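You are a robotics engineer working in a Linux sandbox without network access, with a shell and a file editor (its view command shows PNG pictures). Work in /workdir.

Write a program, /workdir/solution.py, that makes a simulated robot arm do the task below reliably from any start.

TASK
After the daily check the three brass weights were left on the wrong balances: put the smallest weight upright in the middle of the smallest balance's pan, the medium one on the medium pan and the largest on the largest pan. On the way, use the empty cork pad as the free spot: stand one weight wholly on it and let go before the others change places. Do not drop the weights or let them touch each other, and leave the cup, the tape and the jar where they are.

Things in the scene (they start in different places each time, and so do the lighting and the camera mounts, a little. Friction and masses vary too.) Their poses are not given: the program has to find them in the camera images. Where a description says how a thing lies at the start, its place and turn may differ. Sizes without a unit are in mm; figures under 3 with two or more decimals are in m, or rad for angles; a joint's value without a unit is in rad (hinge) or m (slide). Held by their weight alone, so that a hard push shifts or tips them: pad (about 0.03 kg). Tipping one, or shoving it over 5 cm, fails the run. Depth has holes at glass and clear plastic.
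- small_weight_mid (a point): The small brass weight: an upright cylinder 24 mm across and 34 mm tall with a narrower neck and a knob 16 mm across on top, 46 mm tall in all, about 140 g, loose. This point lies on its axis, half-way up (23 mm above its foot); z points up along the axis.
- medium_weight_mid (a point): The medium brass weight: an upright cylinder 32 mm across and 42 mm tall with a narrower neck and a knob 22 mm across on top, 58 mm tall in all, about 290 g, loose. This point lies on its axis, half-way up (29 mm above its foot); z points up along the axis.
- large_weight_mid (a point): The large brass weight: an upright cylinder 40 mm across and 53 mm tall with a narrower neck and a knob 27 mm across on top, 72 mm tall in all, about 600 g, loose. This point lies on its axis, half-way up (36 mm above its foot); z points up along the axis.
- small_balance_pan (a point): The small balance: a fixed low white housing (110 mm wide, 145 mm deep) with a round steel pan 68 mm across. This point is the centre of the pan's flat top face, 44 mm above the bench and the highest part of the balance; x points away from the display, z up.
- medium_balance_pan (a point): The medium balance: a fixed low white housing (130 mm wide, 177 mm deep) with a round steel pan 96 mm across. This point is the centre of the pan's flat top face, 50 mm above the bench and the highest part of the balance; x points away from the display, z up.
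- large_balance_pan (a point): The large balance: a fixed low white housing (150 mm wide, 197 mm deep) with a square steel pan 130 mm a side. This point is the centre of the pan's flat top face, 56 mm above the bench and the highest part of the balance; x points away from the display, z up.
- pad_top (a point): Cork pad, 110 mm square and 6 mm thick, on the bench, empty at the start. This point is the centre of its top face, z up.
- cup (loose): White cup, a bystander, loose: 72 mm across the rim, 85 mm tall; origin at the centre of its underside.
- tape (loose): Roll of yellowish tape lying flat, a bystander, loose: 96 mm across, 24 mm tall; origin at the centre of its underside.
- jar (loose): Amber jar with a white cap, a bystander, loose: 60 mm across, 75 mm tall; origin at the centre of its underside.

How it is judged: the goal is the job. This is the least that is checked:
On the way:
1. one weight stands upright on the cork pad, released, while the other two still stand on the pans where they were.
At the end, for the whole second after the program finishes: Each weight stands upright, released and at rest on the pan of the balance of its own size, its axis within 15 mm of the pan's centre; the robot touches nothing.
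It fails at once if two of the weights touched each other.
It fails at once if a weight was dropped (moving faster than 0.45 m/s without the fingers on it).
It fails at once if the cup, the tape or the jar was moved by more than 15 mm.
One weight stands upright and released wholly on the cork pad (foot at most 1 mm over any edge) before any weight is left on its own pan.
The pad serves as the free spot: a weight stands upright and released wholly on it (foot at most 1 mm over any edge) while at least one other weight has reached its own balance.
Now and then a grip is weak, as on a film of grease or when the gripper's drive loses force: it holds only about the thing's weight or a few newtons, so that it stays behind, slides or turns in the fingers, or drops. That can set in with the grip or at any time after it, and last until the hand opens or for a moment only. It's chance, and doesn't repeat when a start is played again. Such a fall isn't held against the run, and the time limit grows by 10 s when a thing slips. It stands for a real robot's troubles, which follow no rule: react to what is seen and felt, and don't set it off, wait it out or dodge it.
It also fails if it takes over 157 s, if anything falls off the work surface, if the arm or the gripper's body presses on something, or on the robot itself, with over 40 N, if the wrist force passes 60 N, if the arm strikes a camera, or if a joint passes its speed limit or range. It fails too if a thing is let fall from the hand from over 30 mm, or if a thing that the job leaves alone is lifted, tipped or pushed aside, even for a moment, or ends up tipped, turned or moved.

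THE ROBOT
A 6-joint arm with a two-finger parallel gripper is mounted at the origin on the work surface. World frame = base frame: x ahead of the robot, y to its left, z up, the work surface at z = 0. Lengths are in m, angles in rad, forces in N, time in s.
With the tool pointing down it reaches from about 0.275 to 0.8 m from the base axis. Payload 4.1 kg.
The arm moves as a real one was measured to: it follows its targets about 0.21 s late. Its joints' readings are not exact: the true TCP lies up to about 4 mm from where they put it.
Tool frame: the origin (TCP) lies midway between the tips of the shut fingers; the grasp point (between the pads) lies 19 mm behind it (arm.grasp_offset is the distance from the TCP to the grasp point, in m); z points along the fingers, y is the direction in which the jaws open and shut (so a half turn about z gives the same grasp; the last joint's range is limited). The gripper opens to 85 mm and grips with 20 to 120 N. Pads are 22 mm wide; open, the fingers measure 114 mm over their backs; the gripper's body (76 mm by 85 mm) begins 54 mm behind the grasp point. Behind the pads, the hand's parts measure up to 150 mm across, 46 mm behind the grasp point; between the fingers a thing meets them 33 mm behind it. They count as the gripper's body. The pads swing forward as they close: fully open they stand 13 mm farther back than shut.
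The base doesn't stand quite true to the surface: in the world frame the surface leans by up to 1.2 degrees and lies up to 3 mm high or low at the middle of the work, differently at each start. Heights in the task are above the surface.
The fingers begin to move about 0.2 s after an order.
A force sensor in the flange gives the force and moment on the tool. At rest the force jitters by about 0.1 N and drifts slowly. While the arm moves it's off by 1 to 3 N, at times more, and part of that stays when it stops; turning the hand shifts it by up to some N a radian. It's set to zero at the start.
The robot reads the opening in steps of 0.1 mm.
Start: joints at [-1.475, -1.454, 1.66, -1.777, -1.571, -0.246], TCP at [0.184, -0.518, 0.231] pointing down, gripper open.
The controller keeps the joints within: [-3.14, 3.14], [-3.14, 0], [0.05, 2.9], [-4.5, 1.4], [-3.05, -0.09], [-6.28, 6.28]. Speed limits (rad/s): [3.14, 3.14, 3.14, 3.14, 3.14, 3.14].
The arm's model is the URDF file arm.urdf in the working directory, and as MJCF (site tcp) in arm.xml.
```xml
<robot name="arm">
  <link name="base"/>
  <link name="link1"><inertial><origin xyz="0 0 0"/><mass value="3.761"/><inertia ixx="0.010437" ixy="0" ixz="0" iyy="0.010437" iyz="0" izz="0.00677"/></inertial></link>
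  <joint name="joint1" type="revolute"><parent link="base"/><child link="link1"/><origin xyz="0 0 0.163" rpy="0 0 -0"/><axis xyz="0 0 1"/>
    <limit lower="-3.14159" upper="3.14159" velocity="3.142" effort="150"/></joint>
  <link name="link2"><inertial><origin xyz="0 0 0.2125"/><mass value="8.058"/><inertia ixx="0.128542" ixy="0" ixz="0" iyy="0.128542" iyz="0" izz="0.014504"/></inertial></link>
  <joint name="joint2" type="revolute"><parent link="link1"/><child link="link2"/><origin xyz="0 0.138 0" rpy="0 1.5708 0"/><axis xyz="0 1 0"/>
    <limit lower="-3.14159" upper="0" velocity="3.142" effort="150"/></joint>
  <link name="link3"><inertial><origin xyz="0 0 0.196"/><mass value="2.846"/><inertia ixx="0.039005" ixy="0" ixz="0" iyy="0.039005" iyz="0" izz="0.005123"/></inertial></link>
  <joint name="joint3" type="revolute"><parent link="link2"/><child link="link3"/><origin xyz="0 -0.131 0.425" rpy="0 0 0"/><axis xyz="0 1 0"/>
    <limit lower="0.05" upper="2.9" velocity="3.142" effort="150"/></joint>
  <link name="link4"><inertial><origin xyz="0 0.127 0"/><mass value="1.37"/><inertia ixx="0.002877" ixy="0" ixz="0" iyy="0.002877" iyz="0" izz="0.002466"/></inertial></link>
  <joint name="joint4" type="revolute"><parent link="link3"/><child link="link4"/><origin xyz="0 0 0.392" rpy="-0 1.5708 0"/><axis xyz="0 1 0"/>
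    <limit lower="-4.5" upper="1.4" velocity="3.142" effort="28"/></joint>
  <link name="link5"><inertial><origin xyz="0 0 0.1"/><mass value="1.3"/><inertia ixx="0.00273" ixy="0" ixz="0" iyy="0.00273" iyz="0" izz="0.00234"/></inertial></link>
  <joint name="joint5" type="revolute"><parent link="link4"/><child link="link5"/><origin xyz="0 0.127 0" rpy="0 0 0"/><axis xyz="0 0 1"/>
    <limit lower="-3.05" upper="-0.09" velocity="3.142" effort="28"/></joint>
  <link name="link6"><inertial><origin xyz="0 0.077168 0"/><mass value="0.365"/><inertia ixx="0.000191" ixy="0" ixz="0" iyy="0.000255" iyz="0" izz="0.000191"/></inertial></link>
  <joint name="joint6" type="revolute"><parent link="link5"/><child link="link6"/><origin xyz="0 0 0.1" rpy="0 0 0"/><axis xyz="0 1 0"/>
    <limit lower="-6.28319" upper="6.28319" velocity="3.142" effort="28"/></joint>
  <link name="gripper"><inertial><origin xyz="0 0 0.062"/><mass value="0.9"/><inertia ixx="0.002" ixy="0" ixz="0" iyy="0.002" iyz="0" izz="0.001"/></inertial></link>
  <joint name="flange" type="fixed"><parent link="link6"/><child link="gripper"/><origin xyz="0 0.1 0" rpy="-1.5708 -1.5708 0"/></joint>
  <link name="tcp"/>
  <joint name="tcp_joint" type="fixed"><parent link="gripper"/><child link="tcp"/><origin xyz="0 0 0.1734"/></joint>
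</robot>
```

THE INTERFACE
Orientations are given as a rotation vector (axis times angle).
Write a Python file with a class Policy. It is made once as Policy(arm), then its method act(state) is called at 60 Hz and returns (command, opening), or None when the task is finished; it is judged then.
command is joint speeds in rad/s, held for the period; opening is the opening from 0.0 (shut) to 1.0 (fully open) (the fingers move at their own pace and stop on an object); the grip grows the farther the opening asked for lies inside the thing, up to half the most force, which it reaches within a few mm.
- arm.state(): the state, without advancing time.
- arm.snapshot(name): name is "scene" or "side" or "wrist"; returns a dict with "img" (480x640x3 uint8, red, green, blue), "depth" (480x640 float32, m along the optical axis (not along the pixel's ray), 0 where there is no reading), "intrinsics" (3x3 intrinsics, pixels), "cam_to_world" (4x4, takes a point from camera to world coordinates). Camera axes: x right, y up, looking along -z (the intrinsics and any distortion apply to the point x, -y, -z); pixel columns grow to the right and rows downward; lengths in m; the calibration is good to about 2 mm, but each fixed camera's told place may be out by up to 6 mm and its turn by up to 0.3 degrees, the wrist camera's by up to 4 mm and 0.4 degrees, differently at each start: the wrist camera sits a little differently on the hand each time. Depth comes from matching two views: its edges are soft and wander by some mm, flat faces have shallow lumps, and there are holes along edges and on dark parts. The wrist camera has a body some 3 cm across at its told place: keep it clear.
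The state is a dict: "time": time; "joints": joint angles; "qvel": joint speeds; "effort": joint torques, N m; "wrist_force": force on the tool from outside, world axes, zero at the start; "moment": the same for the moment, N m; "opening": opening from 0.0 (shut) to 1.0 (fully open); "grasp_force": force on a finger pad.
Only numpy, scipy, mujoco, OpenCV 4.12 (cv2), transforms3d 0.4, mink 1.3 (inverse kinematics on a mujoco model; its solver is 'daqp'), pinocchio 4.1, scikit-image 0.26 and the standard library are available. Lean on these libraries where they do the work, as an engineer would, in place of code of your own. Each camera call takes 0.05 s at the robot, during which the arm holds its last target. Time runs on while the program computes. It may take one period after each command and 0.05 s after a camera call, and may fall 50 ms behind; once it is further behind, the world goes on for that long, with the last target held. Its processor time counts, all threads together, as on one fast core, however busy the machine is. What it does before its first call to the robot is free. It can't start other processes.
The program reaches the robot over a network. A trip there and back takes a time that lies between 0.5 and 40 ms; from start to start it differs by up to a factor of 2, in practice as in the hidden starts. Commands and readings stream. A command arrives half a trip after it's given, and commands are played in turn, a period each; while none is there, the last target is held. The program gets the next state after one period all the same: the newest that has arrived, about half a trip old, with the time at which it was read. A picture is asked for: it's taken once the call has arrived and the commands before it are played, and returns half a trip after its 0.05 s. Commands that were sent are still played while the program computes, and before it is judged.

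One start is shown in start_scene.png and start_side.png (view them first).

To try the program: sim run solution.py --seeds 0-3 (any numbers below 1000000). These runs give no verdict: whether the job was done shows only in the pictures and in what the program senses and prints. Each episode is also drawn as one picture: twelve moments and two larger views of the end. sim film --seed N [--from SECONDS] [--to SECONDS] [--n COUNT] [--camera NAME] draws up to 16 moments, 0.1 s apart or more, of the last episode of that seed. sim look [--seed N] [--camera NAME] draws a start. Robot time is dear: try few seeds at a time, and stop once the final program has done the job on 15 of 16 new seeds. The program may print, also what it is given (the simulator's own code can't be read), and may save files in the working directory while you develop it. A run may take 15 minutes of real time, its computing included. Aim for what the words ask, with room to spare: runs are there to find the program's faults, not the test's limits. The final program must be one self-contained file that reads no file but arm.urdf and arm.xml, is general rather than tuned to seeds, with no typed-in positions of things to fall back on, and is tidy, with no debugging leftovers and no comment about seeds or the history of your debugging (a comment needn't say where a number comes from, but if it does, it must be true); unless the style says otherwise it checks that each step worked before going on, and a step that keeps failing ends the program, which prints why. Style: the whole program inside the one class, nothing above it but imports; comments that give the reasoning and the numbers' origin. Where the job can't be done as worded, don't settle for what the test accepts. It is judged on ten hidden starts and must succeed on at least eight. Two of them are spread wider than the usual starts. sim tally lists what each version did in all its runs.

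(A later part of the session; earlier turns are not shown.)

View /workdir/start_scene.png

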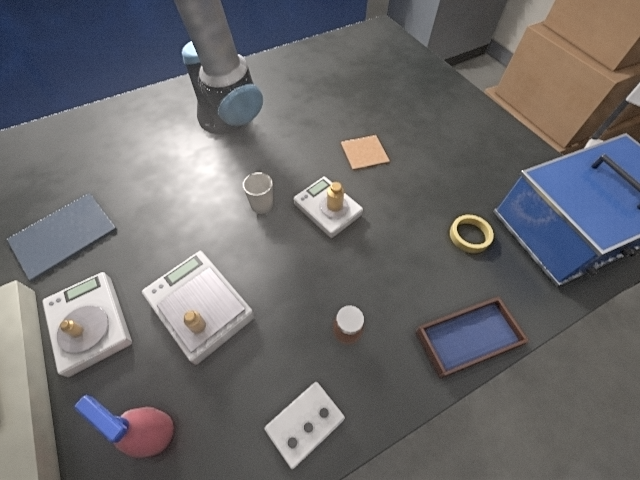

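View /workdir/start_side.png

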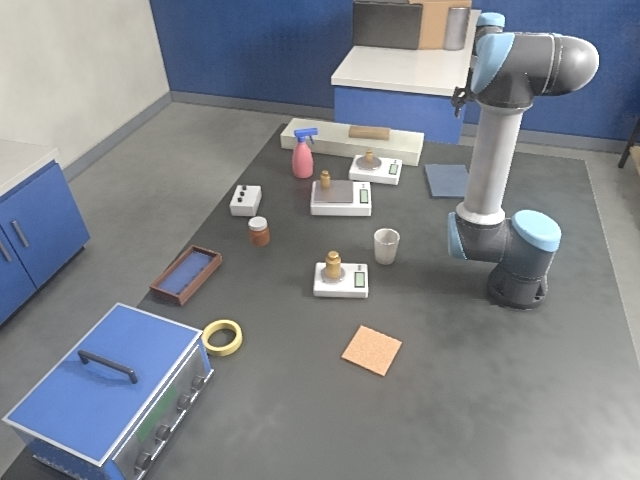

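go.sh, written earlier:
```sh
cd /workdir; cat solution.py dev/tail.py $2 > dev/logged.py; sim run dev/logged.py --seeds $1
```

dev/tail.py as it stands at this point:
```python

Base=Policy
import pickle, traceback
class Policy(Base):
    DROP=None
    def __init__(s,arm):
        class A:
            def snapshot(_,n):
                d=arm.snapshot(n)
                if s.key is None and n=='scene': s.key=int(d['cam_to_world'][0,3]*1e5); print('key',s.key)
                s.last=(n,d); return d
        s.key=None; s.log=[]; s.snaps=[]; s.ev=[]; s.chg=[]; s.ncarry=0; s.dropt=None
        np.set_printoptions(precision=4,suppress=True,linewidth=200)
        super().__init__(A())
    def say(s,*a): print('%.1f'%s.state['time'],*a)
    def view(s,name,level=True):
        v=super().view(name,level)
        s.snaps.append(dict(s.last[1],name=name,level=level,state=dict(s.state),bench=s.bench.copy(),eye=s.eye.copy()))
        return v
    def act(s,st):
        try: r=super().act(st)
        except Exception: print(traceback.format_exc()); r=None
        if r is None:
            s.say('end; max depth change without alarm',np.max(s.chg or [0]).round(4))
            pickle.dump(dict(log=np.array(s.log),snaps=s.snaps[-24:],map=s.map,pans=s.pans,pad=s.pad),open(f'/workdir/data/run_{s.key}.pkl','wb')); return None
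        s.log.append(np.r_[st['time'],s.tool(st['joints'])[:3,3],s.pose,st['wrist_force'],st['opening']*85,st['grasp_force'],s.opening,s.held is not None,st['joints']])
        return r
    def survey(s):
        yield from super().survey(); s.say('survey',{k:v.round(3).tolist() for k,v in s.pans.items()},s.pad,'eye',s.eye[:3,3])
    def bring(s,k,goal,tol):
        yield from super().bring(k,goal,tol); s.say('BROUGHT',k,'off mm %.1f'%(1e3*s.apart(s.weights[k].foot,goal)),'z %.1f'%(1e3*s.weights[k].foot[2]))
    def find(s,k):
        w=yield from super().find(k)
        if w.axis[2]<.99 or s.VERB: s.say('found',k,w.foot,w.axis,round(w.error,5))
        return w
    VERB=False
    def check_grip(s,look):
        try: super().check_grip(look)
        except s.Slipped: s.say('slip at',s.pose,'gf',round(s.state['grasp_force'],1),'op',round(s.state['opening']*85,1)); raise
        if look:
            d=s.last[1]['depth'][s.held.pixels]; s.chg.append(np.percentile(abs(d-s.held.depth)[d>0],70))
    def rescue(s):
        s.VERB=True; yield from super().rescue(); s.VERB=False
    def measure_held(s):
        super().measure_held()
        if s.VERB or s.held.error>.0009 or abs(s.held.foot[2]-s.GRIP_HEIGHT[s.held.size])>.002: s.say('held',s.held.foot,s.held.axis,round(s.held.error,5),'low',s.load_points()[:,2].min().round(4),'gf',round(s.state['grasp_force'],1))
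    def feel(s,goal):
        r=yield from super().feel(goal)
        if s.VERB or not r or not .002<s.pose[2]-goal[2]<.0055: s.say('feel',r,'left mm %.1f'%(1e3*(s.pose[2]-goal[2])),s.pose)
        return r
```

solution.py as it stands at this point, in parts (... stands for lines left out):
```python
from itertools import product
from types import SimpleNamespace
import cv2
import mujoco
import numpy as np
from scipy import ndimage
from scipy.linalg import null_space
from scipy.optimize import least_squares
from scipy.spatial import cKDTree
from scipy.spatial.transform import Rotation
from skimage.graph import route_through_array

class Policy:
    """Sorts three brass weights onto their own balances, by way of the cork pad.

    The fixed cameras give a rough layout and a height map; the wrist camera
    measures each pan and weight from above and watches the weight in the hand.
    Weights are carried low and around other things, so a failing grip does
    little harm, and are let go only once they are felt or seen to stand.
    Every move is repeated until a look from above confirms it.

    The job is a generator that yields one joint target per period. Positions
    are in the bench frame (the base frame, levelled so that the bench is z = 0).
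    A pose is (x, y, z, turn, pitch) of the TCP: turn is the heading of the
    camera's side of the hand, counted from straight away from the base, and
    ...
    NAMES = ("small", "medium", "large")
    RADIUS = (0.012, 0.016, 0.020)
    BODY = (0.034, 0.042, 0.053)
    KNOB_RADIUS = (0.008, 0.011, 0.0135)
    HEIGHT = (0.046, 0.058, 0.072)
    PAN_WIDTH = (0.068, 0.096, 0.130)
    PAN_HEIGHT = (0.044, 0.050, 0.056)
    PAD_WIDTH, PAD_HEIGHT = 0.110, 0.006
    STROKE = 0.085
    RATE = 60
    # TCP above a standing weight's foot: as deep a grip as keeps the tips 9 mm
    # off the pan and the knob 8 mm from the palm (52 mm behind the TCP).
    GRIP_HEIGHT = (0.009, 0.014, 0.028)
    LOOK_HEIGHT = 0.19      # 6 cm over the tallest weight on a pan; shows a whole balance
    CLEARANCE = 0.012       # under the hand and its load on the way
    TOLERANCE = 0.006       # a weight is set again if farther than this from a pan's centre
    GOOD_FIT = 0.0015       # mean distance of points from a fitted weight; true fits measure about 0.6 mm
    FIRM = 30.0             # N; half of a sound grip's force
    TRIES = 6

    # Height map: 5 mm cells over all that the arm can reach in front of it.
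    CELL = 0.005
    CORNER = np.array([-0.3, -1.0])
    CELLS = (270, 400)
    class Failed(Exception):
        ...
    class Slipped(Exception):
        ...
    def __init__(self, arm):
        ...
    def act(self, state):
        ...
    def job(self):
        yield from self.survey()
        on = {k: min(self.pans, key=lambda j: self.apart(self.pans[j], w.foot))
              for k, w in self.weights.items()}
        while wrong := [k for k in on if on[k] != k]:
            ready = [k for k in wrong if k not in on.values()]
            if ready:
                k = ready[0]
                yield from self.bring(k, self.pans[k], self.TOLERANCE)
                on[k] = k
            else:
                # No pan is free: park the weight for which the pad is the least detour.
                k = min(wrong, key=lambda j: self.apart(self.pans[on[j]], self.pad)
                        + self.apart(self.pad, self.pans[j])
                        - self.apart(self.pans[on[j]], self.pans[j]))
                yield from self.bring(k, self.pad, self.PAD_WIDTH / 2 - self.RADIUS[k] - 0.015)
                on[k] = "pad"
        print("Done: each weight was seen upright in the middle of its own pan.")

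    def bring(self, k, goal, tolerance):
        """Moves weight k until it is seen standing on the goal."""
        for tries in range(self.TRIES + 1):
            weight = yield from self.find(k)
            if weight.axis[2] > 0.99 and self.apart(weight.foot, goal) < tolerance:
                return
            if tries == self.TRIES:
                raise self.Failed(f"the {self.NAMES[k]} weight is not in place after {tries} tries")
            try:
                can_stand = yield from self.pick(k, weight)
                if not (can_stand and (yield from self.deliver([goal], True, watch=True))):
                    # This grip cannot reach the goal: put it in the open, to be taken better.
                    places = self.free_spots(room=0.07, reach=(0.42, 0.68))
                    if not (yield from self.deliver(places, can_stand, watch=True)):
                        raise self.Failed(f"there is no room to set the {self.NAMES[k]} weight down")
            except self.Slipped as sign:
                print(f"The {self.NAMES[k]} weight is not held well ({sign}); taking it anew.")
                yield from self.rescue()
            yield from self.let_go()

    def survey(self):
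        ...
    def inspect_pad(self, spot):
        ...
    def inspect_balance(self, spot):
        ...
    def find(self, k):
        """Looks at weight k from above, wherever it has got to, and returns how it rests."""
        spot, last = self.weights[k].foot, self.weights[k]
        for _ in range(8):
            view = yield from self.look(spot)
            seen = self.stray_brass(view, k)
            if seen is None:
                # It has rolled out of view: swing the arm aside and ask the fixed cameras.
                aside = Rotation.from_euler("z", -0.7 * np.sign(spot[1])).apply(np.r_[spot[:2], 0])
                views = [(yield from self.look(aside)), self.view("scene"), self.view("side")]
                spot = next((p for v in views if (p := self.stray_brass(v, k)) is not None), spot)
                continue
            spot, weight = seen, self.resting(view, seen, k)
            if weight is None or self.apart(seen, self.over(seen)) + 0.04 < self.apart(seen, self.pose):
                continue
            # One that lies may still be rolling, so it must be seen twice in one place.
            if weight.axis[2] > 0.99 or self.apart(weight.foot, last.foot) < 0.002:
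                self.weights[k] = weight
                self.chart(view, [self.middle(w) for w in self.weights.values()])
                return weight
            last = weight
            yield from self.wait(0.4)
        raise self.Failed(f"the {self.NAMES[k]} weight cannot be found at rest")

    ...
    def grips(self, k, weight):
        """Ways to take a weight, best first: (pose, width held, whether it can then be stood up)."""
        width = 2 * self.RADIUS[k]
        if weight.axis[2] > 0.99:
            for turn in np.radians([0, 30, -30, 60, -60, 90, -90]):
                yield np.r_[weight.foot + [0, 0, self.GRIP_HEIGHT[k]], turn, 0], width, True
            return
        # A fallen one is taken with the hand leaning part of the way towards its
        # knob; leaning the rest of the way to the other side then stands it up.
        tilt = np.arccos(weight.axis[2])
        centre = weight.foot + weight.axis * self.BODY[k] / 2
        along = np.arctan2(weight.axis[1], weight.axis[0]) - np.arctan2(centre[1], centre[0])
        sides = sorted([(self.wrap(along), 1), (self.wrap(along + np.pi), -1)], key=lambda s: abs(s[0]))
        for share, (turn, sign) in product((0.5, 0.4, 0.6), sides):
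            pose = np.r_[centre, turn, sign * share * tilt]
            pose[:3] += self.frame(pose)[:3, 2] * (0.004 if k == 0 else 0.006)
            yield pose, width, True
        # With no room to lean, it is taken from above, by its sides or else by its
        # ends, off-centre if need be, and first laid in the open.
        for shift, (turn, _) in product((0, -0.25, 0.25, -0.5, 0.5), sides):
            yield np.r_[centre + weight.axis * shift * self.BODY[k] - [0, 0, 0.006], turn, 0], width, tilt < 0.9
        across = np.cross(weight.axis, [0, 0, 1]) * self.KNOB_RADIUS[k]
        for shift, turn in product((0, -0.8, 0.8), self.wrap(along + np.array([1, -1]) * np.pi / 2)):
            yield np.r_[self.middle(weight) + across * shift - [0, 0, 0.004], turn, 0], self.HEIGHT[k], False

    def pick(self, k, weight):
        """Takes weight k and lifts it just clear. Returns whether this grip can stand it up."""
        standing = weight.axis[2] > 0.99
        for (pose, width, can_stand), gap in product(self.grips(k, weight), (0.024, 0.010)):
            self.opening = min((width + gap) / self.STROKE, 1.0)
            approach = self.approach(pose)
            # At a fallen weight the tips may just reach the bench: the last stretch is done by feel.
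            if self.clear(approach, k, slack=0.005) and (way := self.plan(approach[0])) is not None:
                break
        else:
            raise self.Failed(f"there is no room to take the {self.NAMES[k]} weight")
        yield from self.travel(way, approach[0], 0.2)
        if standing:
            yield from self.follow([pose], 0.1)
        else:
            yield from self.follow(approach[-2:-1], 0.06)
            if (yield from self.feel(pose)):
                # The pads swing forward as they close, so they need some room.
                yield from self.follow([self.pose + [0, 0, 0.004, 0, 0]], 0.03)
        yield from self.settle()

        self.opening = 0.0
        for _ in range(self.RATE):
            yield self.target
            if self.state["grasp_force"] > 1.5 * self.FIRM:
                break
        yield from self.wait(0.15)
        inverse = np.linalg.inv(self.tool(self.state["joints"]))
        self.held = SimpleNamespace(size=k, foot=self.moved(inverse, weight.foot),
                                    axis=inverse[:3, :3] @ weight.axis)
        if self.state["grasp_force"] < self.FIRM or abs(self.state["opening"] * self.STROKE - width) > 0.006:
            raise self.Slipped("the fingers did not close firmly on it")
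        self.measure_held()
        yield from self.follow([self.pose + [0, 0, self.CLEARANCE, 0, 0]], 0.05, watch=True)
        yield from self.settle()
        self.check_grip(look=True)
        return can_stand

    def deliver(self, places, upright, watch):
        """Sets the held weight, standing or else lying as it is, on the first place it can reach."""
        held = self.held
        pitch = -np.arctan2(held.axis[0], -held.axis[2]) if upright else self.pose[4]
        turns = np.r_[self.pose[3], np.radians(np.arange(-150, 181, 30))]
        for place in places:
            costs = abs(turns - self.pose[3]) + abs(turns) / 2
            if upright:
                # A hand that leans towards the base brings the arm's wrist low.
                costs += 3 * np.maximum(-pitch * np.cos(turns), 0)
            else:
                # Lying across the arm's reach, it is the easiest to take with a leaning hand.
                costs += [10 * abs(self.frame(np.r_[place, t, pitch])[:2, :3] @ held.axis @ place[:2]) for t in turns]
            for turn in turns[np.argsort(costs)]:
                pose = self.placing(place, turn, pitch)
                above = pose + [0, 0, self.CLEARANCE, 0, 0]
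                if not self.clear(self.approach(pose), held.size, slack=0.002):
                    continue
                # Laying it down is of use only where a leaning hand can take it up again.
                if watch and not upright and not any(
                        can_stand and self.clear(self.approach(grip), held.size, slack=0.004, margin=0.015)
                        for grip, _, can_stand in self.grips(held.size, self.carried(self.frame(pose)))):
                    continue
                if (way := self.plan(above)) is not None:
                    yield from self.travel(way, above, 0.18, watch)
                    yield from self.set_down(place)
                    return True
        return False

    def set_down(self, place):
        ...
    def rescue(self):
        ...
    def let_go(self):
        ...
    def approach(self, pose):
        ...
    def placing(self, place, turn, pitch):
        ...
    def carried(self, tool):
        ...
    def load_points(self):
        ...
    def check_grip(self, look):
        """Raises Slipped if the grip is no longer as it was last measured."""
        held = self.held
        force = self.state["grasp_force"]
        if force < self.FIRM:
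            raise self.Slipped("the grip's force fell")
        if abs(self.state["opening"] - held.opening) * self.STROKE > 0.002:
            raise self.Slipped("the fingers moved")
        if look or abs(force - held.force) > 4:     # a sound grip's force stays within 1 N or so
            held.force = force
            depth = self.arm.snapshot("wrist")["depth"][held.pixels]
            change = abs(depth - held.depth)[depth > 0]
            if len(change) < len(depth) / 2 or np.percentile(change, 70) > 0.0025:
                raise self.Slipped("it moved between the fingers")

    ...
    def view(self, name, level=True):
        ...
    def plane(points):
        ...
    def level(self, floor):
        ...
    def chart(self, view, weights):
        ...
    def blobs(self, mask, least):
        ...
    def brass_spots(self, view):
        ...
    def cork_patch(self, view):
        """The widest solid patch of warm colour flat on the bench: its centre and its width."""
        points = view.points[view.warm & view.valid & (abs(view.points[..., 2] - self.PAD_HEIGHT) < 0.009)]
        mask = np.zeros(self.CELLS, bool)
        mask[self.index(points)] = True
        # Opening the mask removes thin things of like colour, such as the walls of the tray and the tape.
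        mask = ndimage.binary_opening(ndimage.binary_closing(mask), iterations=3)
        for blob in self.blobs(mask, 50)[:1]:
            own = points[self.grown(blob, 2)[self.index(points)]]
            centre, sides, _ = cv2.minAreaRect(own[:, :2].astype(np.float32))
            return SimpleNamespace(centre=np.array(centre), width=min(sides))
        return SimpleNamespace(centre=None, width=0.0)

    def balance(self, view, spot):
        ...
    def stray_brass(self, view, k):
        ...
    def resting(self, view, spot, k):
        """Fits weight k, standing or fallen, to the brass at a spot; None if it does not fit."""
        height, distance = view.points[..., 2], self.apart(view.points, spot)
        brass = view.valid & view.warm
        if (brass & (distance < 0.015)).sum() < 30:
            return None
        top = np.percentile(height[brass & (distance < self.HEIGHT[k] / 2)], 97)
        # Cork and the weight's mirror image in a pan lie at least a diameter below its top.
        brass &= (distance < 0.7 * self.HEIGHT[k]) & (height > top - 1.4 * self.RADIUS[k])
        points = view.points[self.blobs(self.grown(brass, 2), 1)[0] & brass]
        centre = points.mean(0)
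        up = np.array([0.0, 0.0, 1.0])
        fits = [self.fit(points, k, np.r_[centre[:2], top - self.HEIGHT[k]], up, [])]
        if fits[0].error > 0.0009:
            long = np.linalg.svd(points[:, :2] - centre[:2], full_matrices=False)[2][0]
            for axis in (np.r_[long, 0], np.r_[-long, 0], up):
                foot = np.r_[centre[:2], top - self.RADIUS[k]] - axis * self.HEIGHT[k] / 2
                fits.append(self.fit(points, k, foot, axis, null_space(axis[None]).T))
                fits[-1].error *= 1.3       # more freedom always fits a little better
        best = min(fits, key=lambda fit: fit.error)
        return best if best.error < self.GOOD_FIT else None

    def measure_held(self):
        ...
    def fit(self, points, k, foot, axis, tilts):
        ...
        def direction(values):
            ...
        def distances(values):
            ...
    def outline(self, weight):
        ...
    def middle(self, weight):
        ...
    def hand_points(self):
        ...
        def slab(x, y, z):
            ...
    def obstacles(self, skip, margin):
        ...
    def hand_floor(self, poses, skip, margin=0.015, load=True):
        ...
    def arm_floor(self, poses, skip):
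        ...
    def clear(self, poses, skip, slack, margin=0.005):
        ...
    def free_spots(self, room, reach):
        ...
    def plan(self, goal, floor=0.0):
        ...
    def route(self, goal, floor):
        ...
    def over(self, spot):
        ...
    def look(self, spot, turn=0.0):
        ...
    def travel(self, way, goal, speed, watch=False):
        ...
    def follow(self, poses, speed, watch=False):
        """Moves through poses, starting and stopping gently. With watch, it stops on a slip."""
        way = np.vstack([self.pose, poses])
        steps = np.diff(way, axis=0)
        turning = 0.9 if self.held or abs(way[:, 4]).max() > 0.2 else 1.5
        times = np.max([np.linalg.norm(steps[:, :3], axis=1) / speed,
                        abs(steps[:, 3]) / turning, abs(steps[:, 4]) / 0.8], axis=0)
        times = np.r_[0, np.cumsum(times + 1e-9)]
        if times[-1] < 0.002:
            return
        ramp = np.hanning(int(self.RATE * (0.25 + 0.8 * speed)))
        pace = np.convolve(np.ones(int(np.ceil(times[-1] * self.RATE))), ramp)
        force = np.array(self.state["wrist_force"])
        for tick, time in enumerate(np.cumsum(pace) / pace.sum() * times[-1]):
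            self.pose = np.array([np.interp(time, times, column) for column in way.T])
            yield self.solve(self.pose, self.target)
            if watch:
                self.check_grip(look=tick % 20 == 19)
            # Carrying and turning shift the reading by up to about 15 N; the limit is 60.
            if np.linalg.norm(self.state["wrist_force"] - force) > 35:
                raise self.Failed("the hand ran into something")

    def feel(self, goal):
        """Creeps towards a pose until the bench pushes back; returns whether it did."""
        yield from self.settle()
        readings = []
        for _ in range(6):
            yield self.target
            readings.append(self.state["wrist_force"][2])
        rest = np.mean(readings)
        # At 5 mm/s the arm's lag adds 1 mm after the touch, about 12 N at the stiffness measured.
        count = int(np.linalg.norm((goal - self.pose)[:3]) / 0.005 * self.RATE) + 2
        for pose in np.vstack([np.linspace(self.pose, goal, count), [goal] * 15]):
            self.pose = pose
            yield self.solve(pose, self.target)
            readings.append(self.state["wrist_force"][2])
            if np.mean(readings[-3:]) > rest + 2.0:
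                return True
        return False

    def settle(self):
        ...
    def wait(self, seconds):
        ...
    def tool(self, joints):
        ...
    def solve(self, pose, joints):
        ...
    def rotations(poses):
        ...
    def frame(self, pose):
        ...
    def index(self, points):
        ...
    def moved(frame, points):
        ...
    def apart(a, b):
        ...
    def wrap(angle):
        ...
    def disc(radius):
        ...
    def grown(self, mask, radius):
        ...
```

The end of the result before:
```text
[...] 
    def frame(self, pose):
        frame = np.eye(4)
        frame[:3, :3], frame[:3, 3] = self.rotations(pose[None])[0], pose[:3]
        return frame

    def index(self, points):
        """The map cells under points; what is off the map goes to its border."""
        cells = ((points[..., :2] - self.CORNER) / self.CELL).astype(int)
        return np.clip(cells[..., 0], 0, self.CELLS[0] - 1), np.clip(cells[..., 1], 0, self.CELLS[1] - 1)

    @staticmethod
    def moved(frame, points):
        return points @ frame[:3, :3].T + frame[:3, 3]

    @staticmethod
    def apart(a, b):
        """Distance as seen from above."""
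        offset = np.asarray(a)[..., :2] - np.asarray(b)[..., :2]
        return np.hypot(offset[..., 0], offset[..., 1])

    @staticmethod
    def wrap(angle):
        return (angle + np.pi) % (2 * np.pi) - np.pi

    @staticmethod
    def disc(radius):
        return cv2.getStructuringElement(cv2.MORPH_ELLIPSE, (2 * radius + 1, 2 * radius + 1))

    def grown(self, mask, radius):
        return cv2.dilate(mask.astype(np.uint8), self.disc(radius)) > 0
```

```bash
cd /workdir; python3 - <<'E'
s=open('solution.py').read()
def between(a,b,new):
    global s
    i=s.index(a); j=s.index(b,i); s=s[:i]+new+s[j:]
def rep(a,b,n=1):
    global s
    assert s.count(a)==n,(a,s.count(a))
    s=s.replace(a,b)
rep('''            pose = np.r_[centre, turn, sign * share * tilt]
            pose[:3] += self.frame(pose)[:3, 2] * (0.004 if k == 0 else 0.006)
            yield pose, width, True
''','''            yield reaching(centre, turn, sign * share * tilt), width, True
''')
rep('''        # A fallen one is taken with the hand leaning part''','''
        def reaching(point, turn, pitch):
            """The tips go a little past the point, as far as the bench and the palm (with 5 mm to spare) allow."""
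            fingers = self.frame(np.r_[point, turn, pitch])[:3, 2]
            behind = ((point - self.outline(weight)) @ fingers).max()
            return np.r_[point + fingers * min(self.RADIUS[k] / 3, 0.047 - behind), turn, pitch]

        # A fallen one is taken with the hand leaning part''')
rep("yield np.r_[centre + weight.axis * shift * self.BODY[k] - [0, 0, 0.006], turn, 0], width, tilt < 0.9",
    "yield reaching(centre + weight.axis * shift * self.BODY[k], turn, 0), width, tilt < 0.9")
rep("yield np.r_[self.middle(weight) + across * shift - [0, 0, 0.004], turn, 0], self.HEIGHT[k], False",
    "yield reaching(self.middle(weight) + across * shift, turn, 0), self.HEIGHT[k], False")
rep("weight.axis[2] > 0.99","weight.axis[2] > self.UPRIGHT",4)
rep("    FIRM = 30.0","    UPRIGHT = 0.99          # cosine of the tilt up to which a weight counts as standing\n    FIRM = 30.0")
rep("if len(change) < len(depth) / 2 or np.percentile(change, 70) > 0.0025:","# Noise alone makes this 1 mm, as measured.\n            if len(change) <= len(depth) / 2 or np.percentile(change, 70) > 0.0025:")
rep('''                fits[-1].error *= 1.3       # more freedom always fits a little better
        best = min(fits, key=lambda fit: fit.error)
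''','''        # More freedom always fits a little better, so the standing fit gets a head start.
        best = min(fits, key=lambda fit: fit.error * (1.0 if fit is fits[0] else 1.3))
''')
rep('''        for _ in range(8):
            view = yield from self.look(spot)
''','''        for turn in [0.0] * 5 + [np.pi / 2] * 3:        # another side may be better lit
            view = yield from self.look(spot, turn)
''')
rep('''            if weight is None or self.apart(seen, self.over''','''            # Only a view from nearly overhead is trusted; else the next look goes there.
            if weight is None or self.apart(seen, self.over''')
rep('''< tolerance:
                return
''','''< tolerance:
                print(f"The {self.NAMES[k]} weight stands on {'the pad' if goal is self.pad else 'its pan'}, "
                      f"{1000 * self.apart(weight.foot, goal):.1f} mm from the centre.")
                return
''')
rep('print("Done: each weight was seen upright in the middle of its own pan.")','print("Done.")')
rep("# Carrying and turning shift the reading by up to about 15 N; the limit is 60.","# Lifting the large weight shifts the reading by some 13 N; the limit is 60.")
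rep("self.check_grip(look=tick % 20 == 19)","self.check_grip(look=tick % 20 == 19)       # each picture stalls the target briefly")
rep('''"""Sets the held weight, standing or else lying as it is, on the first place it can reach."""''',
'''"""Sets the held weight, standing or else lying as it is, on the first place it can reach.

        Returns whether it did. Without watch the grip is known to be poor, and any place will do.
        """''')
rep('''        for (pose, width, can_stand), gap in''','''        # The jaws open 12 mm wide of it on either side, or 5 mm where room is short.
        for (pose, width, can_stand), gap in''')
rep('''            # Opening the mask''','''            # Opening the mask''',0)
open('solution.py','w').write(s)
E
export OMP_NUM_THREADS=1 OPENBLAS_NUM_THREADS=1; python3 dev/plan.py | grep -v "weight stands"| head; awk 'length>120{print FILENAME": "FNR": "length}' solution.py; sed -n '/    def pick/,/    def fit/p' solution.py
```

```text
Counter({'ok1': 102, 'ok2': 51, 'there is no room to take the': 1}) vmax 2.2465765886160183 tmax 28.583333333333332
('92549', np.int64(0), array([0.359, 0.06 , 0.   ]), 0.36, -0.43, 'there is no room to take the', 0.2, 0, [0])
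('92549', np.int64(0), array([0.339, 0.139, 0.   ]), 0.37, -2.27, 'ok1', 13.866666666666667, np.float64(2.2465765886160183), [0, 1])
solution.py: 497: 124
    def pick(self, k, weight):
        """Takes weight k and lifts it just clear. Returns whether this grip can stand it up."""
        standing = weight.axis[2] > self.UPRIGHT
        # The jaws open 12 mm wide of it on either side, or 5 mm where room is short.
        for (pose, width, can_stand), gap in product(self.grips(k, weight), (0.024, 0.010)):
            self.opening = min((width + gap) / self.STROKE, 1.0)
            approach = self.approach(pose)
            # At a fallen weight the tips may just reach the bench: the last stretch is done by feel.
            if self.clear(approach, k, slack=0.005) and (way := self.plan(approach[0])) is not None:
                break
        else:
            raise self.Failed(f"there is no room to take the {self.NAMES[k]} weight")
        yield from self.travel(way, approach[0], 0.2)
        if standing:
            yield from self.follow([pose], 0.1)
        else:
            yield from self.follow(approach[-2:-1], 0.06)
            if (yield from self.feel(pose)):
                # The pads swing forward as they close, so they need some room.
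                yield from self.follow([self.pose + [0, 0, 0.004, 0, 0]], 0.03)
        yield from self.settle()

        self.opening = 0.0
        for _ in range(self.RATE):
            yield self.target
            if self.state["grasp_force"] > 1.5 * self.FIRM:
                break
        yield from self.wait(0.15)
        inverse = np.linalg.inv(self.tool(self.state["joints"]))
        self.held = SimpleNamespace(size=k, foot=self.moved(inverse, weight.foot),
                                    axis=inverse[:3, :3] @ weight.axis)
        if self.state["grasp_force"] < self.FIRM or abs(self.state["opening"] * self.STROKE - width) > 0.006:
            raise self.Slipped("the fingers did not close firmly on it")
        self.measure_held()
        yield from self.follow([self.pose + [0, 0, self.CLEARANCE, 0, 0]], 0.05, watch=True)
        yield from self.settle()
        self.check_grip(look=True)
        return can_stand

    def deliver(self, places, upright, watch):
        """Sets the held weight, standing or else lying as it is, on the first place it can reach.

        Returns whether it did. Without watch the grip is known to be poor, and any place will do.
        """
        held = self.held
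        pitch = -np.arctan2(held.axis[0], -held.axis[2]) if upright else self.pose[4]
        turns = np.r_[self.pose[3], np.radians(np.arange(-150, 181, 30))]
        for place in places:
            costs = abs(turns - self.pose[3]) + abs(turns) / 2
            if upright:
                # A hand that leans towards the base brings the arm's wrist low.
                costs += 3 * np.maximum(-pitch * np.cos(turns), 0)
            else:
                # Lying across the arm's reach, it is the easiest to take with a leaning hand.
                costs += [10 * abs(self.frame(np.r_[place, t, pitch])[:2, :3] @ held.axis @ place[:2]) for t in turns]
            for turn in turns[np.argsort(costs)]:
                pose = self.placing(place, turn, pitch)
                above = pose + [0, 0, self.CLEARANCE, 0, 0]
                if not self.clear(self.approach(pose), held.size, slack=0.002):
                    continue
                # Laying it down is of use only where a leaning hand can take it up again.
                if watch and not upright and not any(
                        can_stand and self.clear(self.approach(grip), held.size, slack=0.004, margin=0.015)
                        for grip, _, can_stand in self.grips(held.size, self.carried(self.frame(pose)))):
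                    continue
                if (way := self.plan(above)) is not None:
                    yield from self.travel(way, above, 0.18, watch)
                    yield from self.set_down(place)
                    return True
        return False

    def set_down(self, place):
        """Lowers the held weight until it is felt, or failing that seen, to rest on the place."""
        yield from self.settle()
        earlier = self.placing(place, *self.pose[3:])
        self.measure_held()
        pose = self.placing(place, *self.pose[3:])
        # The arm stops too late for a brisk touch, so it is brisk only where both measurements allow.
        doubt = 0.003 + 0.003 * abs(pose[4])        # leaning brings in the camera's error in height
        brisk = max(pose[2], earlier[2]) + doubt
        if self.held.error < self.GOOD_FIT and self.pose[2] > brisk:
            yield from self.follow([np.r_[pose[:2], brisk, pose[3:]]], 0.04)
        if not (yield from self.feel(pose - [0, 0, doubt + 0.001, 0, 0])):
            # In a weak grip it just slides back up between the fingers, with little to feel.
            self.measure_held()
            if self.load_points()[:, 2].min() > place[2] + 0.003:
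                raise self.Failed("the weight hangs in the air where it should rest")

    def rescue(self):
        """After a slip: puts the weight down on the nearest flat spot, if it is still in the hand."""
        k = self.held.size
        # The weight may hang lower than planned for, so a descent still under way is called back.
        self.pose[2] = max(self.pose[2], self.tool(self.state["joints"])[2, 3])
        for _ in range(3):
            yield self.solve(self.pose, self.target)
        try:
            yield from self.settle()
            self.measure_held()
            points = self.load_points()
            under = ndimage.minimum_filter(self.map, 3)[self.index(points.mean(0))]
            if points[:, 2].min() < under + 0.003:
                return      # it already rests on something
            # Straight down if that is flat; else to a spot with room to spare, as it may hang askew.
            for place in self.free_spots(room=self.RADIUS[k] + 0.008, reach=(0.3, 0.8))[:1]:
                if self.apart(place, points.mean(0)) < 0.005 \
                        and self.clear(self.placing(place, *self.pose[3:])[None], k, slack=0.002):
                    yield from self.set_down(place)
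                    return
            places = self.free_spots(room=self.RADIUS[k] + 0.025, reach=(0.33, 0.76))
            upright = self.carried(self.tool(self.target)).axis[2] > 0.9
            if not (yield from self.deliver(places, upright, watch=False)):
                raise self.Failed(f"there is no room to set the slipping {self.NAMES[k]} weight down")
        except self.Slipped:
            print(f"The {self.NAMES[k]} weight has left the hand; looking for it.")

    def let_go(self):
        """Opens the hand and draws it straight back."""
        k = self.held.size
        self.weights[k] = self.carried(self.tool(self.target))
        width = max(self.state["opening"] * self.STROKE, 2 * self.RADIUS[k])
        self.opening = min((width + 0.02) / self.STROKE, 1.0)
        for _ in range(2 * self.RATE):
            yield self.target
            if self.state["opening"] > self.opening - 0.03:
                break
        else:
            raise self.Failed("the hand does not open")
        self.held = None
        if abs(self.pose[4]) > 0.2:
            yield from self.follow(self.approach(self.pose)[:1], 0.1)
        yield from self.follow([np.r_[self.pose[:2], max(self.pose[2], self.LOOK_HEIGHT), self.pose[3], 0]], 0.2)

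    def approach(self, pose):
        """The last 6 cm to a pose, along the fingers."""
        return pose - np.outer([0.06, 0.04, 0.02, 0.008, 0], np.r_[self.frame(pose)[:3, 2], 0, 0])

    def placing(self, place, turn, pitch):
        """The pose that rests the held weight on a place."""
        pose = np.r_[place, turn, pitch]
        for _ in range(3):      # the heading depends a little on the position
            points = self.moved(self.frame(pose), self.outline(self.held))
            pose[:3] += place - np.r_[points[:, :2].mean(0), points[:, 2].min()]
        return pose

    def carried(self, tool):
        """The held weight in the bench frame, for a given tool frame."""
        return SimpleNamespace(size=self.held.size, foot=self.moved(tool, self.held.foot),
                               axis=tool[:3, :3] @ self.held.axis)

    def load_points(self):
        return self.outline(self.carried(self.tool(self.state["joints"])))

    def check_grip(self, look):
        """Raises Slipped if the grip is no longer as it was last measured."""
        held = self.held
        force = self.state["grasp_force"]
        if force < self.FIRM:
            raise self.Slipped("the grip's force fell")
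        if abs(self.state["opening"] - held.opening) * self.STROKE > 0.002:
            raise self.Slipped("the fingers moved")
        if look or abs(force - held.force) > 4:     # a sound grip's force stays within 1 N or so
            held.force = force
            depth = self.arm.snapshot("wrist")["depth"][held.pixels]
            change = abs(depth - held.depth)[depth > 0]
            # Noise alone makes this 1 mm, as measured.
            if len(change) <= len(depth) / 2 or np.percentile(change, 70) > 0.0025:
                raise self.Slipped("it moved between the fingers")

    # ------------------------------------------------------------------ seeing

    def view(self, name, level=True):
        """A picture as points. With level, their z is the height over the bench in that picture."""
        shot = self.arm.snapshot(name)
        depth, lens = shot["depth"], shot["intrinsics"]
        rows, cols = np.indices(depth.shape, dtype=np.float32)
        rays = np.dstack([(cols - lens[0, 2]) / lens[0, 0], (lens[1, 2] - rows) / lens[1, 1], -np.ones_like(rows)])
        local = rays * depth[..., None]
        # Soft depth edges put points in mid-air; they show as steep steps between neighbours.
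        square = np.ones((3, 3), np.uint8)
        step = cv2.dilate(depth, square) - cv2.erode(np.where(depth > 0, depth, 9).astype(np.float32), square)
        view = SimpleNamespace(depth=depth, valid=(depth > 0) & (step < 0.03 * depth), wrist=name == "wrist")
        # Hues of 0..180 as measured: cork 13-15, brass 16-19, the tape 22-24, the wooden tray 7-10.
        # Where the red channel is overexposed they pale towards yellow, 30.
        hue, saturation, value = cv2.split(cv2.cvtColor(shot["img"], cv2.COLOR_RGB2HSV))
        view.warm = (hue >= 11) & (value > 35) & np.where(value > 240, (hue <= 32) & (saturation > 35),
                                                          (hue <= 21) & (saturation > 45))
        if view.wrist:
            view.points = self.moved(self.eye, local)
            if not level:
                return view
            x, y, z = np.moveaxis(view.points, -1, 0)
            view.valid &= ~self.grown((depth > 0) & (z < 0.005) & (abs(x) < 0.06) & (abs(y) < 0.1), 8)
            view.points = self.moved(self.tool(self.state["joints"]), view.points)
        else:
            view.points = self.moved(self.bench @ shot["cam_to_world"], local)
        points = view.points[::4, ::4][view.valid[::4, ::4]]
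        plane, view.floor = self.plane(points[self.apart(points, (0.4, 0)) < 0.8])
        view.points[..., 2] -= view.points[..., :2] @ plane[:2] + plane[2]
        if not view.wrist:
            # The robot itself is no obstacle: leave out what lies near its links.
            self.tool(self.state["joints"])
            joints = self.moved(self.bench, np.vstack([self.data.xpos, self.data.site_xpos]))
            high = view.valid & (view.points[..., 2] > 0.1)
            links = np.linspace(joints[:-1], joints[1:], 5).reshape(-1, 3)
            robot = np.zeros_like(high)
            robot[high] = cKDTree(links).query(view.points[high])[0] < 0.14
            view.valid &= ~self.grown(robot, 4)
        return view

    @staticmethod
    def plane(points):
        """Fits z = a x + b y + c to the bench; returns (a, b, c) and the points on it."""
        terms = np.c_[points[:, :2], np.ones(len(points))]
        plane = np.zeros(3)
        for band in (0.025, 0.012, 0.006, 0.004, 0.003):
            near = abs(terms @ plane - points[:, 2]) < band
            plane = np.linalg.lstsq(terms[near], points[near, 2], rcond=None)[0]
        return plane, points[near]

    def level(self, floor):
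        """Shifts the bench frame so that these points lie at z = 0."""
        a, b, c = self.plane(floor)[0]
        change = np.eye(4)
        change[:3, :3] = Rotation.from_rotvec([-b, a, 0]).as_matrix()
        change[2, 3] = -c
        self.bench = change @ self.bench

    def chart(self, view, weights):
        """Enters a view in the height map, less the weights, which move and are kept apart."""
        points = view.points
        brass = np.zeros_like(view.valid)
        warm = view.warm & (points[..., 2] > 0.012)
        brass[warm] = np.any([self.apart(points[warm], spot) < 0.055 for spot in weights], axis=0)
        for weight in self.weights.values():
            near = self.apart(points, self.middle(weight)) < 0.05
            offsets = points[near] - weight.foot
            along = np.clip(offsets @ weight.axis, 0, self.HEIGHT[weight.size])
            brass[near] |= np.linalg.norm(offsets - along[:, None] * weight.axis, axis=1) < self.RADIUS[weight.size] + 0.003
        brass = self.grown(ndimage.binary_fill_holes(self.grown(brass, 3)), 3)
        points = points[view.valid & ~brass & (points[..., 2] > -0.01) & (points[..., 2] < 0.4)]
        seen = np.full(self.CELLS, -1.0)
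        np.maximum.at(seen, self.index(points), points[:, 2])
        # Tall things may be cut off by the picture's edge, so their cells are never lowered.
        self.map = np.where((seen > -1) & (self.map < 0.14), seen, np.maximum(self.map, seen))
        for k, centre in self.pans.items():
            self.map[self.apart(self.cells, centre) < self.PAN_WIDTH[k] / 2] = centre[2]

    def blobs(self, mask, least):
        """The connected parts of a mask with at least so many pixels, largest first."""
        _, labels, stats, _ = cv2.connectedComponentsWithStats(mask.astype(np.uint8))
        areas = stats[:, cv2.CC_STAT_AREA]
        return [labels == i for i in np.argsort(-areas) if i and areas[i] >= least]

    def brass_spots(self, view):
        """Where a fixed camera sees something small and brassy within reach, at a pan's height or over."""
        height = view.points[..., 2]
        mask = view.warm & (view.depth > 0) & (height > 0.06) & (height < 0.135)
        spots = []
        for blob in self.blobs(mask, 15):
            points = view.points[blob]
            spot = np.median(points, axis=0)
            if 0.25 < np.hypot(*spot[:2]) < 0.82 and np.percentile(self.apart(points, spot), 70) < 0.035:
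                spots.append(spot)
        return spots

    def cork_patch(self, view):
        """The widest solid patch of warm colour flat on the bench: its centre and its width."""
        points = view.points[view.warm & view.valid & (abs(view.points[..., 2] - self.PAD_HEIGHT) < 0.009)]
        mask = np.zeros(self.CELLS, bool)
        mask[self.index(points)] = True
        # Opening the mask removes thin things of like colour, such as the walls of the tray and the tape.
        mask = ndimage.binary_opening(ndimage.binary_closing(mask), iterations=3)
        for blob in self.blobs(mask, 50)[:1]:
            own = points[self.grown(blob, 2)[self.index(points)]]
            centre, sides, _ = cv2.minAreaRect(own[:, :2].astype(np.float32))
            return SimpleNamespace(centre=np.array(centre), width=min(sides))
        return SimpleNamespace(centre=None, width=0.0)

    def balance(self, view, spot):
        """Measures the pan near a spot and the weight on it; None if they are not what is there."""
        height = view.points[..., 2]
        brass = view.valid & view.warm & (self.apart(view.points, spot) < 0.045) & (height > 0.07)
        if brass.sum() < 100:
            return None
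        points = view.points[brass]
        top = np.r_[np.median(points[:, :2], axis=0), np.percentile(points[:, 2], 95)]
        up = np.array([0.0, 0.0, 1.0])
        weight = min((self.fit(points, k, top - up * self.HEIGHT[k], up, []) for k in range(3)),
                     key=lambda fit: fit.error)
        size = int(np.argmin(abs(np.array(self.PAN_HEIGHT) - weight.foot[2])))
        # The pan stands about 10 mm proud of its housing, so height alone picks it out.
        distance = self.apart(view.points, weight.foot)
        pan = view.valid & (abs(height - self.PAN_HEIGHT[size]) < 0.004) & (distance < 1.3 * self.PAN_WIDTH[size])
        pan = ndimage.binary_opening(ndimage.binary_closing(pan), iterations=2)
        parts = [view.points[blob & view.valid] for blob in self.blobs(pan, 100)
                 if distance[blob & view.valid].min() < self.RADIUS[weight.size] + 0.008]
        if weight.error > self.GOOD_FIT or not parts:
            return None
        points = np.vstack(parts)[:, :2].astype(np.float32)
        if size == 2:
            centre, width, _ = cv2.minAreaRect(points)
        else:
            centre, radius = cv2.minEnclosingCircle(points)
            width = 2 * radius
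        if np.max(abs(np.array(width) - self.PAN_WIDTH[size])) > 0.012:
            return None
        return SimpleNamespace(size=size, centre=np.r_[centre, self.PAN_HEIGHT[size]], weight=weight)

    def stray_brass(self, view, k):
        """Of brassy things that are neither in the map nor another weight, the nearest to where k was."""
        mask = view.valid & view.warm & (view.points[..., 2] < 0.14)
        points = view.points[mask]
        new = points[:, 2] > ndimage.maximum_filter(self.map, 3)[self.index(points)] + 0.008
        new &= np.hypot(points[:, 0], points[:, 1]) < 0.83
        for j, other in self.weights.items():
            if j != k:
                new &= self.apart(points, other.foot) > self.RADIUS[j] + 0.018
        mask[mask] = new
        spots = [np.median(view.points[blob & mask], axis=0)
                 for blob in self.blobs(self.grown(mask, 1), 250 if view.wrist else 50)]
        return min(spots, key=lambda spot: self.apart(spot, self.weights[k].foot), default=None)

    def resting(self, view, spot, k):
        """Fits weight k, standing or fallen, to the brass at a spot; None if it does not fit."""
        height, distance = view.points[..., 2], self.apart(view.points, spot)
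        brass = view.valid & view.warm
        if (brass & (distance < 0.015)).sum() < 30:
            return None
        top = np.percentile(height[brass & (distance < self.HEIGHT[k] / 2)], 97)
        # Cork and the weight's mirror image in a pan lie at least a diameter below its top.
        brass &= (distance < 0.7 * self.HEIGHT[k]) & (height > top - 1.4 * self.RADIUS[k])
        points = view.points[self.blobs(self.grown(brass, 2), 1)[0] & brass]
        centre = points.mean(0)
        up = np.array([0.0, 0.0, 1.0])
        fits = [self.fit(points, k, np.r_[centre[:2], top - self.HEIGHT[k]], up, [])]
        if fits[0].error > 0.0009:
            long = np.linalg.svd(points[:, :2] - centre[:2], full_matrices=False)[2][0]
            for axis in (np.r_[long, 0], np.r_[-long, 0], up):
                foot = np.r_[centre[:2], top - self.RADIUS[k]] - axis * self.HEIGHT[k] / 2
                fits.append(self.fit(points, k, foot, axis, null_space(axis[None]).T))
        # More freedom always fits a little better, so the standing fit gets a head start.
        best = min(fits, key=lambda fit: fit.error * (1.0 if fit is fits[0] else 1.3))
        return best if best.error < self.GOOD_FIT else None

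    def measure_held(self):
        """Measures how the weight sits in the hand and makes that the mark for check_grip."""
        held = self.held
        k = held.size
        view = self.view("wrist", level=False)
        x, y, z = np.moveaxis(view.points, -1, 0)
        width = self.state["opening"] * self.STROKE
        # Whatever is between the pads, short of the palm and off the ground is the
        # weight. Colour is no help here, as the hand mirrors the cork.
        mask = view.valid & (abs(y) < width / 2 - 0.003) & (abs(x) < 0.06) & (z > -0.056) & (z < 0.05)
        points = self.moved(self.tool(self.state["joints"]), view.points[mask])
        mask[mask] = points[:, 2] > ndimage.maximum_filter(self.map, 3)[self.index(points)] + 0.006
        if width < self.KNOB_RADIUS[k] or mask.sum() < 150 or self.state["grasp_force"] < 0.3:
            raise self.Slipped("it is not between the fingers")
        points = view.points[mask]
        # It may have slid along the fingers, and is taken to have turned only if that fits clearly better.
        slid = np.array([0, 0, np.percentile(points[:, 2], 3) - self.outline(held)[:, 2].min()])
        fit, turned = (min((self.fit(points, k, foot, held.axis, tilts) for foot in (held.foot, held.foot + slid)),
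                           key=lambda fit: fit.error) for tilts in ([], null_space(held.axis[None]).T))
        if turned.error < 0.7 * fit.error:
            fit = turned
        if fit.error > self.GOOD_FIT:
            fit.foot, fit.axis = held.foot, held.axis
        fit.pixels = np.nonzero(ndimage.binary_erosion(ndimage.binary_closing(mask), iterations=2) & mask)
        fit.depth, fit.force, fit.opening = view.depth[fit.pixels], self.state["grasp_force"], self.state["opening"]
        self.held = fit

    def fit(self, points, k, foot, axis, tilts):
```

```bash
cd /workdir; python3 - <<'E'
s=open('solution.py').read()
def between(a,b,new):
    global s
    i=s.index(a); j=s.index(b,i); s=s[:i]+new+s[j:]
def rep(a,b,n=1):
    global s
    assert s.count(a)==n,(a,s.count(a))
    s=s.replace(a,b)
between("    def set_down(","    def rescue(",'''    def set_down(self, place):
        """Lowers the held weight until it rests on the place."""
        yield from self.settle()
        earlier = self.placing(place, *self.pose[3:])
        self.measure_held()
        pose = self.placing(place, *self.pose[3:])
        # The arm stops too late for a brisk touch, and the weight could still slide
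        # down in the fingers, so all of the last stretch is done by feel.
        start = min(self.pose[2], max(pose[2], earlier[2]) + self.CLEARANCE)
        yield from self.follow([np.r_[pose[:2], start, pose[3:]]], 0.04)
        doubt = 0.005 + 0.002 * abs(pose[4])        # leaning brings in the camera's error in height
        for _ in range(3):
            # The camera has the last word: the force reading can jump by itself, and in
            # a weak grip the weight slides back up the fingers with little to feel.
            yield from self.feel(pose - [0, 0, doubt, 0, 0])
            self.measure_held()
            if self.load_points()[:, 2].min() < place[2] + doubt:
                return
        raise self.Failed("the weight hangs in the air where it should rest")

''')
rep('''            brass[near] |= np.linalg.norm(offsets - along[:, None] * weight.axis, axis=1) < self.RADIUS[weight.size] + 0.003
''','''            off_axis = np.linalg.norm(offsets - along[:, None] * weight.axis, axis=1)
            brass[near] |= off_axis < self.RADIUS[weight.size] + 0.003
''')
rep("Creeps towards a pose until the bench pushes back","Creeps towards a pose until something below pushes back")
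rep("and are let go only once they are felt or seen to stand.","are lowered by feel and are let go once seen to be down.")
rep('''        """A picture as points. With level, their z is the height over the bench in that picture."""''',
'''        """A picture as points, with z the height over the bench in that same picture.

        Without level, the wrist camera's points are left in the tool frame, the hand included.
        """''')
rep('''            view.valid &= ~self.grown((depth > 0) & (z < 0.005)''','''            # The hand itself, and the soft edge round it, is no part of the scene.
            view.valid &= ~self.grown((depth > 0) & (z < 0.005)''')
rep('''        """Enters a view in the height map, less the weights, which move and are kept apart."""
        points''','''        """Enters a view in the height map, less the weights (near these spots), which move and are kept apart."""
        points''')
rep("def chart(self, view, weights):","def chart(self, view, spots):")
rep("< 0.055 for spot in weights]","< 0.055 for spot in spots]")
open('solution.py','w').write(s)
E
awk 'length>120{print FILENAME": "FNR": "length}' solution.py; sed -n 15,28p solution.py
sed -i 's/or not .002<s.pose\[2\]-goal\[2\]<.0055/or not .003<s.pose[2]-goal[2]<.007/' dev/tail.py
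(bash dev/go.sh 30,36 dev/slack.py; bash dev/go.sh 16,17 dev/tip.py) | grep -v -E "survey|printed|drawn"
```

```text
class Policy:
    """Sorts three brass weights onto their own balances, by way of the cork pad.

    The fixed cameras give a rough layout and a height map; the wrist camera
    measures each pan and weight from above and watches the weight in the hand.
    Weights are carried low and around other things, so a failing grip does
    little harm, are lowered by feel and are let go once seen to be down.
    Every move is repeated until a look from above confirms it.

    The job is a generator that yields one joint target per period. Positions
    are in the bench frame (the base frame, levelled so that the bench is z = 0).
    A pose is (x, y, z, turn, pitch) of the TCP: turn is the heading of the
    camera's side of the hand, counted from straight away from the base, and
    pitch leans the hand that way about the jaws' axis, which stays level.
seed 30: ran (43.73 s, 1.12 s of it while the program computed)
  peaks (forces smoothed over 0.04 s; joint_speed as a share of its limit): {'wrist_N': 7.43, 'joint_speed': 0.47}
    key 91021
    14.7 slack at 15.3 for 0.1 of 1.4
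    15.6 slip at [ 0.5316  0.2391  0.0841  0.     -0.0003] gf 0.2 op 41.6
    The large weight is not held well (the grip's force fell); taking it anew.
    16.0 held [-0.0027 -0.0074  0.042 ] [ 0.1052  0.1831 -0.9775] 0.00054 low 0.0376 gf 59.9
    18.2 held [-0.0027 -0.0079  0.042 ] [ 0.1052  0.1831 -0.9775] 0.00054 low 0.0131 gf 59.9
    21.7 feel True left mm 2.9 [ 0.5764  0.2405  0.0448  0.     -0.1072]
    21.7 held [-0.0029 -0.0077  0.0419] [ 0.1052  0.1831 -0.9775] 0.00058 low -0.0003 gf 60.2
    28.2 slack at 28.8 for 0.1 of 0.8
    29.1 slip at [ 0.5606  0.1582  0.049   0.     -0.0007] gf 0.0 op 42.0
    The large weight is not held well (the grip's force fell); taking it anew.
    29.6 held [0.0009 0.0006 0.0428] [ 0.0011  0.0002 -1.    ] 0.00058 low 0.0065 gf 59.9
    The large weight stands on the pad, 0.8 mm from the centre.
    42.3 BROUGHT 2 off mm 0.8 z 6.1
    Giving up: test over
    42.3 end; max depth change without alarm 0.0011
seed 36: ran (42.4 s, 1.19 s of it while the program computed)
  peaks (forces smoothed over 0.04 s; joint_speed as a share of its limit): {'wrist_N': 7.81, 'joint_speed': 0.47}
    key 93918
    17.6 slack at 18.9 for 0.1 of 2.2
    19.3 slip at [ 0.5576 -0.2548  0.0433  0.     -0.0007] gf 0.8 op 40.5
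    The large weight is not held well (the grip's force fell); taking it anew.
    19.7 held [-0.0017  0.0004  0.0437] [ 0.0012  0.0003 -1.    ] 0.00063 low 0.0006 gf 61.7
    26.2 slack at 26.7 for 0.1 of 0.9
    26.9 slip at [ 0.5816 -0.2161  0.0472  0.     -0.0004] gf 9.7 op 39.3
    The large weight is not held well (the grip's force fell); taking it anew.
    27.4 held [-0.0038  0.0003  0.0447] [ 0.0011  0.0003 -1.    ] 0.00065 low 0.0017 gf 60.6
    The large weight stands on the pad, 1.0 mm from the centre.
    41.0 BROUGHT 2 off mm 1.0 z 6.1
    Giving up: test over
    41.0 end; max depth change without alarm 0.001
2 run
seed 16: ran (71.24 s, 1.48 s of it while the program computed)
  peaks (forces smoothed over 0.04 s; joint_speed as a share of its limit): {'wrist_N': 17.1, 'joint_speed': 0.47}
    key 94859
    20.0 TIP [0.7097 0.1178 0.0441 0.7944 0.75  ]
    The large weight is not held well (test); taking it anew.
    The large weight has left the hand; looking for it.
    27.5 found 2 [0.7077 0.115  0.0197] [ 0.5773  0.8165 -0.0087] 0.0007
    32.8 feel True left mm 0.0 [0.7207 0.1334 0.0141 0.7686 0.6318]
    34.0 held [-0.0201 -0.0008 -0.0054] [ 0.7949 -0.0034 -0.6067] 0.00058 low -0.0002 gf 63.1
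    34.8 picked [0.7207 0.1334 0.0301 0.7686 0.6318] True
    38.3 held [-0.0202 -0.0002 -0.0054] [ 0.7949 -0.0034 -0.6067] 0.00058 low 0.0067 gf 61.4
    39.3 feel True left mm 17.1 [ 0.5485 -0.0924  0.0291  1.5708 -0.9188]
    39.3 held [-0.0202  0.     -0.0054] [ 0.7949 -0.0034 -0.6067] 0.00056 low 0.0061 gf 61.6
    The large weight is not held well (the fingers did not close firmly on it); taking it anew.
    47.8 held [ 0.0237 -0.0005  0.0106] [-0.0394 -0.0096 -0.9992] 0.00053 low 0.007 gf 49.0
    The large weight is not held well (the fingers did not close firmly on it); taking it anew.
    The large weight has left the hand; looking for it.
    The large weight is not held well (the fingers did not close firmly on it); taking it anew.
    60.4 held [0.0239 0.0001 0.0103] [-0.0397 -0.0094 -0.9992] 0.00055 low 0.007 gf 49.0
    The large weight is not held well (the fingers did not close firmly on it); taking it anew.
    The large weight has left the hand; looking for it.
    Giving up: the large weight is not in place after 6 tries
    69.9 end; max depth change without alarm 0.0009
seed 17: ran (78.41 s, 1.72 s of it while the program computed)
  peaks (forces smoothed over 0.04 s; joint_speed as a share of its limit): {'wrist_N': 10.03, 'joint_speed': 0.48}
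    key 93160
    16.7 slip at [ 0.5267 -0.3208  0.0699  0.      0.    ] gf 10.3 op 31.2
    The medium weight is not held well (the grip's force fell); taking it anew.
    17.0 held [0.0003 0.0002 0.0146] [ 0.0009  0.0002 -1.    ] 0.00053 low 0.0554 gf 9.3
    27.5 TIP [ 0.6332 -0.3149  0.0364 -1.7392  0.75  ]
    The medium weight is not held well (test); taking it anew.
    The medium weight has left the hand; looking for it.
    35.9 found 1 [ 0.6305 -0.3184  0.0159] [-0.6004 -0.7995 -0.0185] 0.00061
    41.3 feel False left mm 0.0 [ 0.6178 -0.3352  0.0102  1.4238  0.    ]
    42.0 held [ 0.0223  0.0002 -0.0049] [-0.9998 -0.      0.0185] 0.00046 low -0.0014 gf 60.5
    42.9 picked [ 0.6178 -0.3352  0.0222  1.4238  0.    ] False
    48.7 held [ 0.0225  0.0003 -0.0048] [-0.9998 -0.      0.0185] 0.00045 low 0.0129 gf 59.9
    52.5 feel True left mm 1.6 [ 0.5107 -0.1881  0.0097 -1.5708  0.    ]
    52.5 held [ 0.0226  0.0002 -0.0049] [-0.9998 -0.      0.0185] 0.00048 low -0.0013 gf 60.3
    57.6 found 1 [ 0.5031 -0.2103  0.0158] [ 0.3371  0.9412 -0.02  ] 0.00065
    63.9 feel False left mm 0.0 [ 0.5089 -0.1941  0.0117 -1.5573 -0.7954]
    64.6 held [ 0.013 -0.     0.008] [-0.7139  0.0069 -0.7002] 0.00063 low -0.0012 gf 60.2
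    65.5 picked [ 0.5089 -0.1941  0.0237 -1.5573 -0.7954] True
    68.9 held [0.0131 0.0001 0.0081] [-0.7139  0.0069 -0.7002] 0.00054 low 0.0175 gf 59.8
    72.2 held [ 0.013  -0.0002  0.0078] [-0.7139  0.0069 -0.7002] 0.00064 low 0.0057 gf 59.9
    The medium weight stands on the pad, 0.6 mm from the centre.
    77.0 BROUGHT 1 off mm 0.6 z 5.9
    Giving up: test over
    77.0 end; max depth change without alarm 0.001
2 run
```

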